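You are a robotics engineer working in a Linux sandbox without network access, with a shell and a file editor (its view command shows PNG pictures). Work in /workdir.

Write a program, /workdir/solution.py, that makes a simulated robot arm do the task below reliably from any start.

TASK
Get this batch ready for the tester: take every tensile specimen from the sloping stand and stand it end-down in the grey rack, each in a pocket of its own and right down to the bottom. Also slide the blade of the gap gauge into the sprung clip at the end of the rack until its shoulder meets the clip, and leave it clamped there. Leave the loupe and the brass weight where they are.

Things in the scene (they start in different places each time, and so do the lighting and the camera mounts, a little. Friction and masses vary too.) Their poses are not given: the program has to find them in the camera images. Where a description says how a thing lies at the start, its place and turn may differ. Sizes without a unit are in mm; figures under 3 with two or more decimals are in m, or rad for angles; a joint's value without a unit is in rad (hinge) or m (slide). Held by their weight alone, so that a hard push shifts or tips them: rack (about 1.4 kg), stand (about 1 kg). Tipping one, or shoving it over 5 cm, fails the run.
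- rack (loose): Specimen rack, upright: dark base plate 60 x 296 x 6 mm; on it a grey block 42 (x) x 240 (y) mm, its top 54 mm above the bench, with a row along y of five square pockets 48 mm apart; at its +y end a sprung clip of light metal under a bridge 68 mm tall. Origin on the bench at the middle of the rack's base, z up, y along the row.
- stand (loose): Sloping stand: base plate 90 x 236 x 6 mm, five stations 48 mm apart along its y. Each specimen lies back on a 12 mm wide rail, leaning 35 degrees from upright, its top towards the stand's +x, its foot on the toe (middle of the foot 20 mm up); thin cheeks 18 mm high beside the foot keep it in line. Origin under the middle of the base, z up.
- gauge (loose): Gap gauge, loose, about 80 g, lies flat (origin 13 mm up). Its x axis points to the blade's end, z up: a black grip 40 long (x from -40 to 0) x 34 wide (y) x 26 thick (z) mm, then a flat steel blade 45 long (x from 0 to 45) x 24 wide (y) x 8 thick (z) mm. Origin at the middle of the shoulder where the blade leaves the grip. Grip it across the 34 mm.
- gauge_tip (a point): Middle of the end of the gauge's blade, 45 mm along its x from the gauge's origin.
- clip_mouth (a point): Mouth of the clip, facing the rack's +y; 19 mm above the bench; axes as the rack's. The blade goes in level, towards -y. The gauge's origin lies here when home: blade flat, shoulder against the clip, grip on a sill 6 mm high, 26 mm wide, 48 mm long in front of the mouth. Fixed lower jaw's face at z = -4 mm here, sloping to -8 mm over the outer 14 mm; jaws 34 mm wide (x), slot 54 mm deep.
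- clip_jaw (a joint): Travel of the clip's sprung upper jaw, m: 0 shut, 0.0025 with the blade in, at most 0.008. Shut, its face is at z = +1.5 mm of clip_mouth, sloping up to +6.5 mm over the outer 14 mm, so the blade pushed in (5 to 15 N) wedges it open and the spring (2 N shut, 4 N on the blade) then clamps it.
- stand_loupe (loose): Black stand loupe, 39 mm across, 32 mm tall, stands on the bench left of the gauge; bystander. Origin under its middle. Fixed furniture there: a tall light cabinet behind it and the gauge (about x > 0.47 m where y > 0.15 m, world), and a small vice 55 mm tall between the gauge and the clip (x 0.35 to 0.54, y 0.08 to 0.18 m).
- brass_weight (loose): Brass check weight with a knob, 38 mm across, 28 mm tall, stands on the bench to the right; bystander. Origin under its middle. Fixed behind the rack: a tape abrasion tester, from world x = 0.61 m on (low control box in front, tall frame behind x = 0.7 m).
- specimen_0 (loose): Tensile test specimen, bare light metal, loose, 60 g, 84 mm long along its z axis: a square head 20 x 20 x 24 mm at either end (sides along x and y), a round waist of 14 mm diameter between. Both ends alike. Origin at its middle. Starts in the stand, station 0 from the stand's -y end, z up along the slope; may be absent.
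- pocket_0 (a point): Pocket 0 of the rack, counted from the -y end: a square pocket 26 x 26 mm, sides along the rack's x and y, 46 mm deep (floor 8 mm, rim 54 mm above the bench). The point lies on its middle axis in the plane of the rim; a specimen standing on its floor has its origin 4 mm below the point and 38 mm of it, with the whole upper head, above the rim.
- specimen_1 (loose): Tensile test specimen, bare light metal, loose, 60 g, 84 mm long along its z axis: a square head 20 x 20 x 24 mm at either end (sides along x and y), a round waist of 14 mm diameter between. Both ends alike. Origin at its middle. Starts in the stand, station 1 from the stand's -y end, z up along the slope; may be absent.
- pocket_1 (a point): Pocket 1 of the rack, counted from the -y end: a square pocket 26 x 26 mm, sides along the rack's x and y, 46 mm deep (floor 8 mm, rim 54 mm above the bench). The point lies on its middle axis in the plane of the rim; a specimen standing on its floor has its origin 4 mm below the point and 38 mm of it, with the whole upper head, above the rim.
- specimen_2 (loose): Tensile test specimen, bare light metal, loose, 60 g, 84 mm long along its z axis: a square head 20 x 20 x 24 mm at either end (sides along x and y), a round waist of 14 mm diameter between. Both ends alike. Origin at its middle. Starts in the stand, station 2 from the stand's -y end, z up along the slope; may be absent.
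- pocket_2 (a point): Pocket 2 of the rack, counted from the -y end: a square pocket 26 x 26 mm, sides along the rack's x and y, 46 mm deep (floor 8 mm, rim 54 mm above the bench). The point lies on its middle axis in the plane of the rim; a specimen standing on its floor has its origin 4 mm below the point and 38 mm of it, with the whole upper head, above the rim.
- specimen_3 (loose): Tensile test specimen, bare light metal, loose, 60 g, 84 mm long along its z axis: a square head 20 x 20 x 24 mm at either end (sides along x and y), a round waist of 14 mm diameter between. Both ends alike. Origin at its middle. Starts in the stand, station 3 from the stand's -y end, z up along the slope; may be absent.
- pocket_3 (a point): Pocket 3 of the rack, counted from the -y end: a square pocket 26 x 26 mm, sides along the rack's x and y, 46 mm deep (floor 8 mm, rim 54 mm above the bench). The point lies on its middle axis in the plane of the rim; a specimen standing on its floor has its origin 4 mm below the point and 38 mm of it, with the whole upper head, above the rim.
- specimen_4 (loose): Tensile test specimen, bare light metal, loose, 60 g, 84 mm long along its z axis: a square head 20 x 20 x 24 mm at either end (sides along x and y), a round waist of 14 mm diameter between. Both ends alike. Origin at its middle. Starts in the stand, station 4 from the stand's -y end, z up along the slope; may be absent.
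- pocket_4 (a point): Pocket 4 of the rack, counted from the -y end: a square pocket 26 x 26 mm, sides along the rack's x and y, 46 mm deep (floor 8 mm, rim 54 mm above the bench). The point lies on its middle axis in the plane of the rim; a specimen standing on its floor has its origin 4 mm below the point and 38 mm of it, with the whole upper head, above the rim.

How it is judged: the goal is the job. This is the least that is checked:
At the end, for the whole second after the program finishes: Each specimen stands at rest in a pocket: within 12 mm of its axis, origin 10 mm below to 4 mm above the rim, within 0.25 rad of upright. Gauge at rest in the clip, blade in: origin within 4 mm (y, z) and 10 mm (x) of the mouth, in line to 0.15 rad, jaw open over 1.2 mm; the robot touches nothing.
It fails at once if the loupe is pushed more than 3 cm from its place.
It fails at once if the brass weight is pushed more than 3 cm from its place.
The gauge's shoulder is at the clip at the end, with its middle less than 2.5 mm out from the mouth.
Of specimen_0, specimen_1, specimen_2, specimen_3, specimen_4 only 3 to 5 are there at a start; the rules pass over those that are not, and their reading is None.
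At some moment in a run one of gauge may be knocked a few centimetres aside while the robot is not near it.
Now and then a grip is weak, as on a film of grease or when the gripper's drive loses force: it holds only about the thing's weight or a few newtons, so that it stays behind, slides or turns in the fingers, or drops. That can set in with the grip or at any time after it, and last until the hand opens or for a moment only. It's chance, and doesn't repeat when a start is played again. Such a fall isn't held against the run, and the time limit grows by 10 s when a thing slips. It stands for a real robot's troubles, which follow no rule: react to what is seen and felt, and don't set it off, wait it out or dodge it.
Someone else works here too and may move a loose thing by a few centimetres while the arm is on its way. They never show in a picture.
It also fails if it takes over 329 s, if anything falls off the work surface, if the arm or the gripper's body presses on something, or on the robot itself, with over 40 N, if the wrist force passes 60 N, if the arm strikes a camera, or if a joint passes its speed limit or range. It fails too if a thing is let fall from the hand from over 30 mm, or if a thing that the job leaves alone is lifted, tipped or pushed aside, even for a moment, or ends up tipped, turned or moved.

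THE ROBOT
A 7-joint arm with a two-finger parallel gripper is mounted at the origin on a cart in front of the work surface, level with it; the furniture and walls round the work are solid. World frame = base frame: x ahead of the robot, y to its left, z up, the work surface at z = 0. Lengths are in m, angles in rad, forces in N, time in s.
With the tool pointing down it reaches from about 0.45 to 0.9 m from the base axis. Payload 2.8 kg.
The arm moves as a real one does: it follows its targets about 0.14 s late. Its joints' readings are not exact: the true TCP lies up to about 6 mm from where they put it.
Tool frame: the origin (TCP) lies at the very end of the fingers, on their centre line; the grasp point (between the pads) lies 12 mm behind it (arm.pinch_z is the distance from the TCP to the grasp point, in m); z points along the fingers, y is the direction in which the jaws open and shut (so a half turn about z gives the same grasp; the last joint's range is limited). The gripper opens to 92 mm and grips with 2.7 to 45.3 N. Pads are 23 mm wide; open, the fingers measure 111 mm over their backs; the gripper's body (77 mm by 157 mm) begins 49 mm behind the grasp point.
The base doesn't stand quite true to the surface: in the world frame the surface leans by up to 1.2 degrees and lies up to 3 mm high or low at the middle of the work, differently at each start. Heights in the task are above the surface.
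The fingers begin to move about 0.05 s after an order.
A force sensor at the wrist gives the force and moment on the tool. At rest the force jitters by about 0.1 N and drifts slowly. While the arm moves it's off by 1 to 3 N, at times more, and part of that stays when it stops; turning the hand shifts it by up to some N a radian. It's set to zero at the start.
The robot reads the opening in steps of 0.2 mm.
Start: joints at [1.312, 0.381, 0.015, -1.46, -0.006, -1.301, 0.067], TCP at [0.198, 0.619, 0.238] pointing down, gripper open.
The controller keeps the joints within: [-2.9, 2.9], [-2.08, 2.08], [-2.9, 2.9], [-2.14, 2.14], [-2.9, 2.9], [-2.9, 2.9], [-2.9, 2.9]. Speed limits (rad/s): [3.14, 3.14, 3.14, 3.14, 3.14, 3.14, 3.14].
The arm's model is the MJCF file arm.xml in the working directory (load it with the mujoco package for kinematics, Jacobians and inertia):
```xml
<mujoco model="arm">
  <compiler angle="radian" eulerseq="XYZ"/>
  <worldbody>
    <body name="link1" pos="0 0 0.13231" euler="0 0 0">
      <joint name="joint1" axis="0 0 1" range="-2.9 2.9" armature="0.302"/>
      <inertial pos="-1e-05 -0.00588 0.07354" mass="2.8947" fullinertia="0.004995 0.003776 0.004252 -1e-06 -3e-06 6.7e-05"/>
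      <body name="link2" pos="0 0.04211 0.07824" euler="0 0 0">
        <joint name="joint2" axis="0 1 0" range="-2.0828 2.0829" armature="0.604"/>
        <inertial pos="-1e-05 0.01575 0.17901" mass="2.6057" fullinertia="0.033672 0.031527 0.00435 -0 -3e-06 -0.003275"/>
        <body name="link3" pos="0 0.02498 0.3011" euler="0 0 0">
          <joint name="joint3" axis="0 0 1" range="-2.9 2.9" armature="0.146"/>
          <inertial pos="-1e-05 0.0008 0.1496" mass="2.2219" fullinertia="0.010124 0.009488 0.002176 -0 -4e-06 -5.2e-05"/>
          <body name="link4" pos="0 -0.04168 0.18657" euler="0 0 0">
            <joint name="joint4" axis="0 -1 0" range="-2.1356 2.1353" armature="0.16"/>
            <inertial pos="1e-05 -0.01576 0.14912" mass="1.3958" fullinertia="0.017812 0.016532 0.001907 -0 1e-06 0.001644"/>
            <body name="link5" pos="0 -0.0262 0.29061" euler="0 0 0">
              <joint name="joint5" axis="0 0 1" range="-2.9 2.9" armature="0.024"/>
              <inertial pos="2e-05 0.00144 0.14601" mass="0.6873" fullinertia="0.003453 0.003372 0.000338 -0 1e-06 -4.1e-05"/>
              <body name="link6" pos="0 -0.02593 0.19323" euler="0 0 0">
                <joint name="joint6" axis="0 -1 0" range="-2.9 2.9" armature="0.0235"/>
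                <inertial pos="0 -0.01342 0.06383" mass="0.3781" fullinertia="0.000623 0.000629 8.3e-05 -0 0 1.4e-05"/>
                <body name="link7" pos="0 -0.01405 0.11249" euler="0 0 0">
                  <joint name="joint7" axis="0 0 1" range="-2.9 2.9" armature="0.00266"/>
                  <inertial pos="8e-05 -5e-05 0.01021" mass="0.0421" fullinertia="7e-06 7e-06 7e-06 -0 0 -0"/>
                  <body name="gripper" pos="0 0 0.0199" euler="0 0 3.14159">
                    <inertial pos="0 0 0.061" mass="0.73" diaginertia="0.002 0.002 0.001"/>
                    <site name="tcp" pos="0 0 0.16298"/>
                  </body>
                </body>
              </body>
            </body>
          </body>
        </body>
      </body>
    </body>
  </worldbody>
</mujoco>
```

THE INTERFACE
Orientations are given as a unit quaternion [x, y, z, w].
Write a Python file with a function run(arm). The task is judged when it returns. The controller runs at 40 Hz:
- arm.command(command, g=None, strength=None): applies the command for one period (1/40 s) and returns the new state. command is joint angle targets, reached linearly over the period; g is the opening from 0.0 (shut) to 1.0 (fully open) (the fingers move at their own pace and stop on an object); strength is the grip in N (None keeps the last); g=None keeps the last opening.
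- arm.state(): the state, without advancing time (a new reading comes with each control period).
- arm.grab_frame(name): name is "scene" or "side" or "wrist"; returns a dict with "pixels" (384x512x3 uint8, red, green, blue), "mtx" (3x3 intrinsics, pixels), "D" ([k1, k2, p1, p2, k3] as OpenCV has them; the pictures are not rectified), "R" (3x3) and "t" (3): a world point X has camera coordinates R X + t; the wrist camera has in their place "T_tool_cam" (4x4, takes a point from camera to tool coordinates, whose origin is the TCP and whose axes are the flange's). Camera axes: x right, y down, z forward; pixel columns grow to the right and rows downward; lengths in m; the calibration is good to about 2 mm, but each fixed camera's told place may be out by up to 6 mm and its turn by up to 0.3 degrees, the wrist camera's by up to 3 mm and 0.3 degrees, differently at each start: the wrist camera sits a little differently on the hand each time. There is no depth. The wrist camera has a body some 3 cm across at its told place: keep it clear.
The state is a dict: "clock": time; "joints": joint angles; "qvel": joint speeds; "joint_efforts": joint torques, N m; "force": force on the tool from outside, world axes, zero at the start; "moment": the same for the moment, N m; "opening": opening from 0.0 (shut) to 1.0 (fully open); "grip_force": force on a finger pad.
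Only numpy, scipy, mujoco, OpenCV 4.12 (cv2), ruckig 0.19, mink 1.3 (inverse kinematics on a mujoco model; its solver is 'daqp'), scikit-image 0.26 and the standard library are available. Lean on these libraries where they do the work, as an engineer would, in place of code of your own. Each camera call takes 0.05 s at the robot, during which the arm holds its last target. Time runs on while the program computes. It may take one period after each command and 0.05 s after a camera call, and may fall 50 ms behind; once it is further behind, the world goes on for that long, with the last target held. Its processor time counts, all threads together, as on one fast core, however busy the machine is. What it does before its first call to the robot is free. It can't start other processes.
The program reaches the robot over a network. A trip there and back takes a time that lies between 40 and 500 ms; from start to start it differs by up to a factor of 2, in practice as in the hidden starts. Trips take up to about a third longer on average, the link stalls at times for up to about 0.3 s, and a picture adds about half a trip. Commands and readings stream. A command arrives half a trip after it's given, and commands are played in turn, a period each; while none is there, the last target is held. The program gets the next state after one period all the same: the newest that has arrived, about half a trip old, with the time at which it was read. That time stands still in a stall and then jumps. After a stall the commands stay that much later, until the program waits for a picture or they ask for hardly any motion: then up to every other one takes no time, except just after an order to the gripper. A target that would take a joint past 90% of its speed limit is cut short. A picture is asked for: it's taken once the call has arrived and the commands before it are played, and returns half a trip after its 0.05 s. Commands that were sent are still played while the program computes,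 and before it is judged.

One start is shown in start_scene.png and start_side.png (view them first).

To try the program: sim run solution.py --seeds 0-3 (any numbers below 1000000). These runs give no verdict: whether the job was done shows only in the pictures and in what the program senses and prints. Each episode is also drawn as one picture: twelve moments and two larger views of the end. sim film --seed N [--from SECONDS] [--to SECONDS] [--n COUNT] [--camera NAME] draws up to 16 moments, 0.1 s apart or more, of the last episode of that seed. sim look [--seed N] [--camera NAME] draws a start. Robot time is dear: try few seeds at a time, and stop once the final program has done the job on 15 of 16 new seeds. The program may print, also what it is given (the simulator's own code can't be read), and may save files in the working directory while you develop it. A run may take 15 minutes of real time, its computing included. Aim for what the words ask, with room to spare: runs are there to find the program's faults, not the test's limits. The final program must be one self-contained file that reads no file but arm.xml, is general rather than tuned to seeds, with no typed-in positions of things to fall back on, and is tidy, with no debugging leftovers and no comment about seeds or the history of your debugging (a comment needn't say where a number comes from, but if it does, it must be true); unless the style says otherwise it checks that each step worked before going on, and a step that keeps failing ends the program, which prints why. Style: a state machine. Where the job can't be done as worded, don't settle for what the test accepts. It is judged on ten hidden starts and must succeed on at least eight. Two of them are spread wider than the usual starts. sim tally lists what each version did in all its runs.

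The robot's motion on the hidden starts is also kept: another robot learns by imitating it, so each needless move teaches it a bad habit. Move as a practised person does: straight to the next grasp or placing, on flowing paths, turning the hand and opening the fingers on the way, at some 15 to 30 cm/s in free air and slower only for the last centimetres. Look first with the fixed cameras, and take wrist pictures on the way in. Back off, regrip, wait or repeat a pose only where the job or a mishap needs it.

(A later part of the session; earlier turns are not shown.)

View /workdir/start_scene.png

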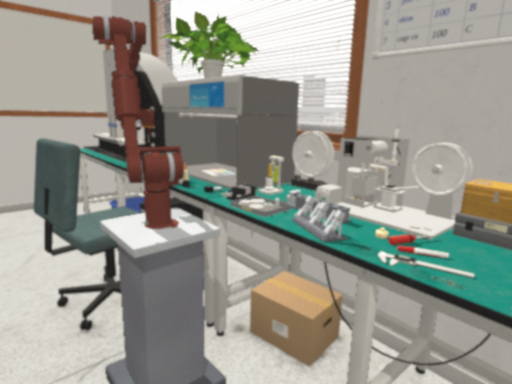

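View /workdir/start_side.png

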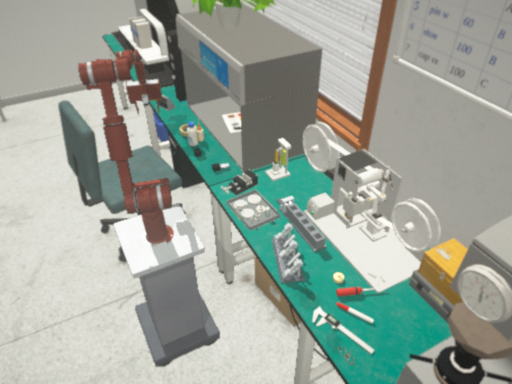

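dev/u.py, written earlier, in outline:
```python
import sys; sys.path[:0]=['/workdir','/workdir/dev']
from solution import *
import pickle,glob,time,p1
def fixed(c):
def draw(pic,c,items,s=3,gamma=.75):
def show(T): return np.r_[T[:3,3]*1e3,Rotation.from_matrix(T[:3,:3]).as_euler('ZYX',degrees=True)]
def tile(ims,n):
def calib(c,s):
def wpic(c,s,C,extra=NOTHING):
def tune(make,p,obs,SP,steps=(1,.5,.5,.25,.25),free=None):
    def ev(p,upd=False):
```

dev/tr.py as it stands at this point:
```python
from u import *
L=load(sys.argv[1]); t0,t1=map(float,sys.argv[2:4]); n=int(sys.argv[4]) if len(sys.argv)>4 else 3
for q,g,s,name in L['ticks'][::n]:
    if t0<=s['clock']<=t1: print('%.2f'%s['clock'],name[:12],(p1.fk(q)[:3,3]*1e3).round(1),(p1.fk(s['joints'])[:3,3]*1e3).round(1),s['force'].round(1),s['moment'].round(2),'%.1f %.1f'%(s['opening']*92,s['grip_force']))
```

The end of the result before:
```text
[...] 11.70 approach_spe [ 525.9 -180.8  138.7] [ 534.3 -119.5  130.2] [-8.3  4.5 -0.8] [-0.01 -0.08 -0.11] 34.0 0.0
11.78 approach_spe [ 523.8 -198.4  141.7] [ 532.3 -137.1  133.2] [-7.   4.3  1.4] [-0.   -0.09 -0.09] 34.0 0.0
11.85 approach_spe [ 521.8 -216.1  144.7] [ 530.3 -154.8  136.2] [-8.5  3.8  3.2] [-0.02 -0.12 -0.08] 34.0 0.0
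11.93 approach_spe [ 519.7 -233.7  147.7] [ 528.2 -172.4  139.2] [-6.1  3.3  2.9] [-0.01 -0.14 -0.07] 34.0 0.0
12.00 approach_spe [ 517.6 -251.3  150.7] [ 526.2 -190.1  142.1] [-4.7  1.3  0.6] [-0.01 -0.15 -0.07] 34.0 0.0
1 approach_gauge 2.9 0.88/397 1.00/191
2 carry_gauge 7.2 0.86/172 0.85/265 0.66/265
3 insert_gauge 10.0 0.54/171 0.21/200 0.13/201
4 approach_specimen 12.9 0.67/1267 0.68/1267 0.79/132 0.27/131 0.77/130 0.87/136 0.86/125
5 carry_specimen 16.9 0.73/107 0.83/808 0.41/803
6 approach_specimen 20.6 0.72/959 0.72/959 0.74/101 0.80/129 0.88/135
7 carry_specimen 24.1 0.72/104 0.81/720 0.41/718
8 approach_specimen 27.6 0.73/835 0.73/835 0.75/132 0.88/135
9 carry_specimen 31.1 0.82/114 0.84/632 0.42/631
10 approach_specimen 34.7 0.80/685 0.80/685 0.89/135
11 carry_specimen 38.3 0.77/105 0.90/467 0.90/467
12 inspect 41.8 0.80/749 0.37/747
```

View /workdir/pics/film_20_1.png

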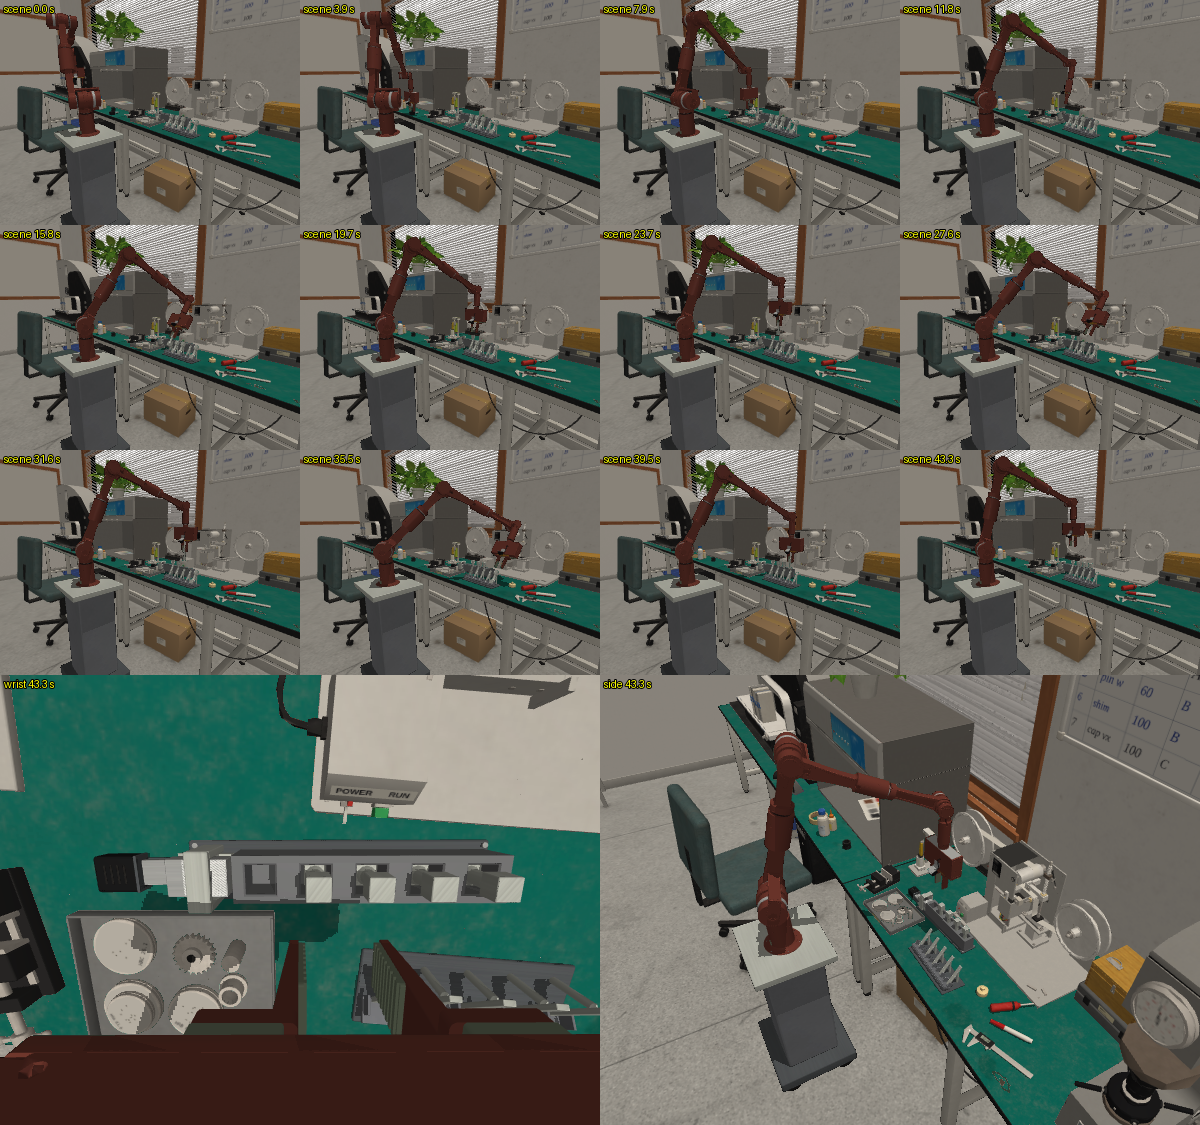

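```bash
cd /workdir; cat > dev/t4.py <<'E'
from u import *
for s in range(3):
    for n,t,k,v,m in load(s)['notes'][:9]: print(s,n,'%.1f'%t,show(v['rack']),show(v['held']) if v['held'] is not None else '')
ims=[]
for s in range(3):
    L=load(s); ims.append(np.hstack([cv2.resize((255*(L['frames'][k][1]['pixels'][y:y+h,x:x+w,::-1]/255)**.7).astype('u1'),(600,600),interpolation=cv2.INTER_CUBIC) for k,x,y,w,h in((2,100,0,320,320),(3,140,0,320,320),(5,60,100,180,180))]))
cv2.imwrite('dev/o.png',np.vstack(ims))
E
python dev/t4.py; python dev/tr.py 2 8.5 11.5 3
```

View /workdir/dev/o.png

```text
0 survey 0.0 [ 549.24 -251.71    0.     -4.63    0.      0.01] 
0 approach_gauge 0.0 [ 549.24 -251.71    0.     -4.63    0.      0.01] 
0 grasp_gauge 3.0 [ 549.24 -251.71    0.     -4.63    0.      0.01] [  18.    0.   -5.    0.    0. -180.]
0 carry_gauge 4.6 [ 558.26 -255.63    4.75   -4.68   -0.32   -0.34] [ 18.31  -0.19  -6.9   -0.1   -0.08 179.99]
0 insert_gauge 7.5 [ 554.94 -286.94    4.8    -4.47   -0.41   -0.33] [ 18.31  -0.19  -6.9   -0.1   -0.08 179.99]
0 approach_specimen 10.5 [ 554.94 -286.94    4.8    -4.47   -0.41   -0.33] [ 18.31  -0.19  -6.9   -0.1   -0.08 179.99]
0 grasp_specimen 13.3 [ 554.94 -286.94    4.8    -4.47   -0.41   -0.33] [   0.   -0.   18.    0.    0. -180.]
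0 carry_specimen 15.4 [ 553.57 -287.2     3.73   -4.4    -0.28   -0.24] [ -0.22   0.15  17.95  -0.02  -0.26 179.92]
0 insert_specimen 17.2 [ 553.57 -287.2     3.73   -4.4    -0.28   -0.24] [ -0.22   0.15  17.95  -0.02  -0.26 179.92]
1 survey 0.0 [ 554.92 -191.43    0.      3.91    0.      0.  ] 
1 approach_gauge 0.0 [ 554.92 -191.43    0.      3.91    0.      0.  ] 
1 grasp_gauge 2.9 [ 554.92 -191.43    0.      3.91    0.      0.  ] [  18.    0.   -5.    0.    0. -180.]
1 carry_gauge 4.6 [ 558.22 -186.21    2.5     4.18    0.47   -0.94] [  17.62    0.09   -5.49   -0.04   -0.29 -180.  ]
1 insert_gauge 7.2 [ 558.22 -186.21    2.5     4.18    0.47   -0.94] [  17.91   -0.14   -6.26   -0.11   -0.35 -179.99]
1 approach_specimen 10.3 [ 558.22 -186.21    2.5     4.18    0.47   -0.94] [  17.91   -0.14   -6.26   -0.11   -0.35 -179.99]
1 grasp_specimen 12.9 [ 558.22 -186.21    2.5     4.18    0.47   -0.94] [   0.   -0.   18.    0.    0. -180.]
1 carry_specimen 15.1 [ 556.65 -217.47    0.28    4.02    0.63   -0.94] [   0.19   -0.11   18.47   -0.02   -0.   -179.98]
1 insert_specimen 16.9 [ 556.65 -217.47    0.28    4.02    0.63   -0.94] [   0.19   -0.11   18.47   -0.02   -0.   -179.98]
2 survey 0.0 [ 546.46 -300.77    0.01   -3.92    0.      0.02] 
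2 approach_gauge 0.0 [ 546.46 -300.77    0.01   -3.92    0.      0.02] 
2 grasp_gauge 3.0 [ 546.46 -300.77    0.01   -3.92    0.      0.02] [  18.    0.   -5.    0.    0. -180.]
2 carry_gauge 4.6 [ 542.34 -314.24    1.65   -4.2    -0.29   -0.6 ] [  18.32   -0.02   -6.78   -0.01    0.2  -179.99]
2 insert_gauge 7.7 [ 542.34 -314.24    1.65   -4.2    -0.29   -0.6 ] [  18.36   -0.02   -7.13   -0.07    0.11 -179.99]
2 approach_specimen 10.8 [ 542.34 -314.24    1.65   -4.2    -0.29   -0.6 ] [  18.36   -0.02   -7.13   -0.07    0.11 -179.99]
2 grasp_specimen 13.5 [ 542.34 -314.24    1.65   -4.2    -0.29   -0.6 ] [   0.   -0.   18.    0.    0. -180.]
2 carry_specimen 15.7 [ 541.23 -345.72   -2.56   -3.8    -0.43   -0.63] [ -0.34   0.15  17.39  -0.01  -0.22 179.94]
2 insert_specimen 17.6 [ 541.23 -345.72   -2.56   -3.8    -0.43   -0.63] [ -0.34   0.15  17.39  -0.01  -0.22 179.94]
8.50 insert_gauge [559.2 -81.3  24.1] [550.5 -83.4  60.1] [-3.   0.1 -1. ] [-0.04 -0.01 -0.01] 34.0 34.9
8.59 insert_gauge [559.3 -82.4  18.8] [554.8 -82.2  48. ] [-2.5  1.1 -2.3] [-0.01 -0.04 -0.01] 34.0 34.9
8.67 insert_gauge [559.2 -84.2  15.1] [556.7 -81.5  39.7] [-3.   1.8 -1.1] [-0.03 -0.02 -0.02] 34.0 34.9
8.74 insert_gauge [559.  -86.9  13.2] [558.8 -81.2  32.2] [-2.4  1.5 -1.8] [-0.02 -0.02 -0.02] 34.0 34.9
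8.79 insert_gauge [558.7 -90.3  12.6] [560.  -81.3  28. ] [-3.3  1.1 -0.1] [-0.03 -0.02 -0.  ] 34.0 34.9
8.88 insert_gauge [558.4 -94.   12.6] [560.8 -81.5  21.8] [-3.3  1.  -1.1] [-0.   -0.03 -0.01] 34.0 34.9
8.97 insert_gauge [558.2 -97.8  12.6] [560.3 -83.   16.7] [-3.7  1.3 -1.4] [-0.01 -0.03 -0.  ] 34.0 34.9
9.03 insert_gauge [ 557.9 -101.5   12.7] [560.  -84.9  14.8] [-3.9  1.  -1.1] [-0.02 -0.01 -0.01] 34.0 34.9
9.10 insert_gauge [ 557.6 -105.3   12.7] [559.6 -88.2  13.5] [-3.7  1.1 -0.9] [-0.01 -0.02 -0.01] 34.0 34.9
9.18 insert_gauge [ 557.3 -109.    12.7] [558.9 -92.3  13. ] [-2.8  1.7 -0. ] [ 0.01 -0.01 -0.01] 34.0 34.9
9.26 insert_gauge [ 557.1 -112.7   12.8] [558.2 -96.1  13. ] [-3.   2.3  1.9] [ 0.06 -0.01 -0.01] 34.0 34.9
9.34 insert_gauge [ 556.8 -116.5   12.8] [557.3 -99.6  13. ] [-2.7  5.3  4.2] [ 0.7  -0.07 -0.01] 34.0 34.9
9.42 insert_gauge [ 556.5 -120.2   12.8] [ 556.4 -102.8   13. ] [-4.1  5.8  4.5] [ 0.91  0.04 -0.02] 34.0 34.9
9.48 insert_gauge [ 556.2 -124.    12.8] [ 556.5 -105.8   13. ] [-3.4  6.5  4.3] [ 1.07  0.01 -0.02] 34.0 34.9
9.56 insert_gauge [ 556.  -127.7   12.8] [ 556.6 -109.6   13. ] [-2.7  5.1  4.5] [ 0.95 -0.   -0.02] 34.0 34.9
9.62 insert_gauge [ 555.7 -131.4   12.8] [ 556.5 -112.9   13. ] [-3.5  5.   4.2] [ 0.92  0.01 -0.03] 34.0 34.9
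9.62 insert_gauge [ 555.5 -134.7   12.8] [ 556.5 -112.9   13. ] [-3.5  5.   4.2] [ 0.92  0.01 -0.03] 34.0 34.9
9.79 insert_gauge [ 555.3 -137.2   12.8] [ 556.3 -122.3   12.9] [-3.4  4.9  4.7] [ 0.94  0.01 -0.02] 34.0 34.9
9.86 insert_gauge [ 555.2 -138.6   12.8] [ 556.1 -125.4   12.8] [-3.2  4.4  4.5] [ 0.79  0.02 -0.01] 34.0 34.9
9.93 insert_gauge [ 555.1 -139.2   12.8] [ 556.1 -127.3   12.8] [-3.6  5.6  4.9] [ 1.04 -0.   -0.03] 34.0 34.9
10.01 insert_gauge [ 555.1 -139.2   12.8] [ 555.9 -130.7   12.7] [-3.8  5.8  5.5] [ 0.93  0.03 -0.04] 34.0 34.9
10.10 insert_gauge [ 555.1 -139.2   12.8] [ 555.8 -134.4   12.7] [-3.   4.9  4.5] [ 0.9   0.02 -0.03] 34.0 34.9
10.17 insert_gauge [ 555.1 -139.2   12.8] [ 555.6 -136.5   12.7] [-3.1  4.8  4.8] [ 0.88  0.01 -0.01] 34.0 34.9
10.24 insert_gauge [ 555.1 -139.2   12.8] [ 555.4 -137.9   12.7] [-3.3  4.7  4.8] [ 0.88  0.01 -0.  ] 34.0 34.9
10.58 insert_gauge [ 555.1 -139.2   12.8] [ 555.2 -139.    12.7] [-2.7  5.   3.7] [ 0.91 -0.06 -0.  ] 34.0 34.9
10.68 insert_gauge [ 555.1 -139.2   12.8] [ 555.1 -139.    12.6] [-2.7  5.2  3.6] [ 0.89 -0.06 -0.01] 34.0 34.9
10.76 insert_gauge [ 555.1 -139.2   12.8] [ 555.2 -140.    12.5] [-3.1  2.3 -0.5] [ 0.01 -0.03 -0.01] 35.8 0.0
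10.82 approach_spe [ 555.1 -139.2   12.9] [ 555.  -142.7   12.4] [-3.5  0.8  0.2] [-0.05 -0.03 -0.  ] 42.0 0.0
10.89 approach_spe [ 555.1 -139.2   13.9] [ 554.7 -143.9   12.4] [-3.7  1.1  0.5] [-0.05 -0.03 -0.01] 43.5 0.0
10.97 approach_spe [ 555.1 -139.2   17.9] [ 554.3 -144.    12.4] [-3.4  1.2  0.2] [-0.05 -0.01 -0.01] 43.9 0.0
11.06 approach_spe [ 555.1 -139.2   26.2] [ 554.2 -143.4   12.4] [-3.4  1.6  0.2] [ 0.01 -0.03  0.  ] 43.9 0.0
11.12 approach_spe [ 555.1 -139.2   38.4] [ 553.8 -143.8   12.4] [-3.8  1.1  0.1] [-0.05 -0.02  0.  ] 43.9 0.0
11.20 approach_spe [ 555.1 -139.2   52.8] [ 552.8 -143.2   12.8] [-3.3  1.9 -0.2] [ 0.   -0.04  0.  ] 43.9 0.0
11.28 approach_spe [ 555.1 -139.2   67.8] [ 552.  -143.4   16.9] [-3.7  1.8 -0.2] [-0.03 -0.01 -0.01] 43.9 0.0
11.35 approach_spe [ 555.  -139.5   82.4] [ 552.3 -142.9   25.5] [-4.6  0.7 -1.3] [-0.04 -0.03 -0.01] 43.9 0.0
11.43 approach_spe [ 554.6 -140.8   95.5] [ 553.4 -142.2   37.8] [-2.4  2.3  0.3] [-0.03 -0.02 -0.01] 43.9 0.0
```

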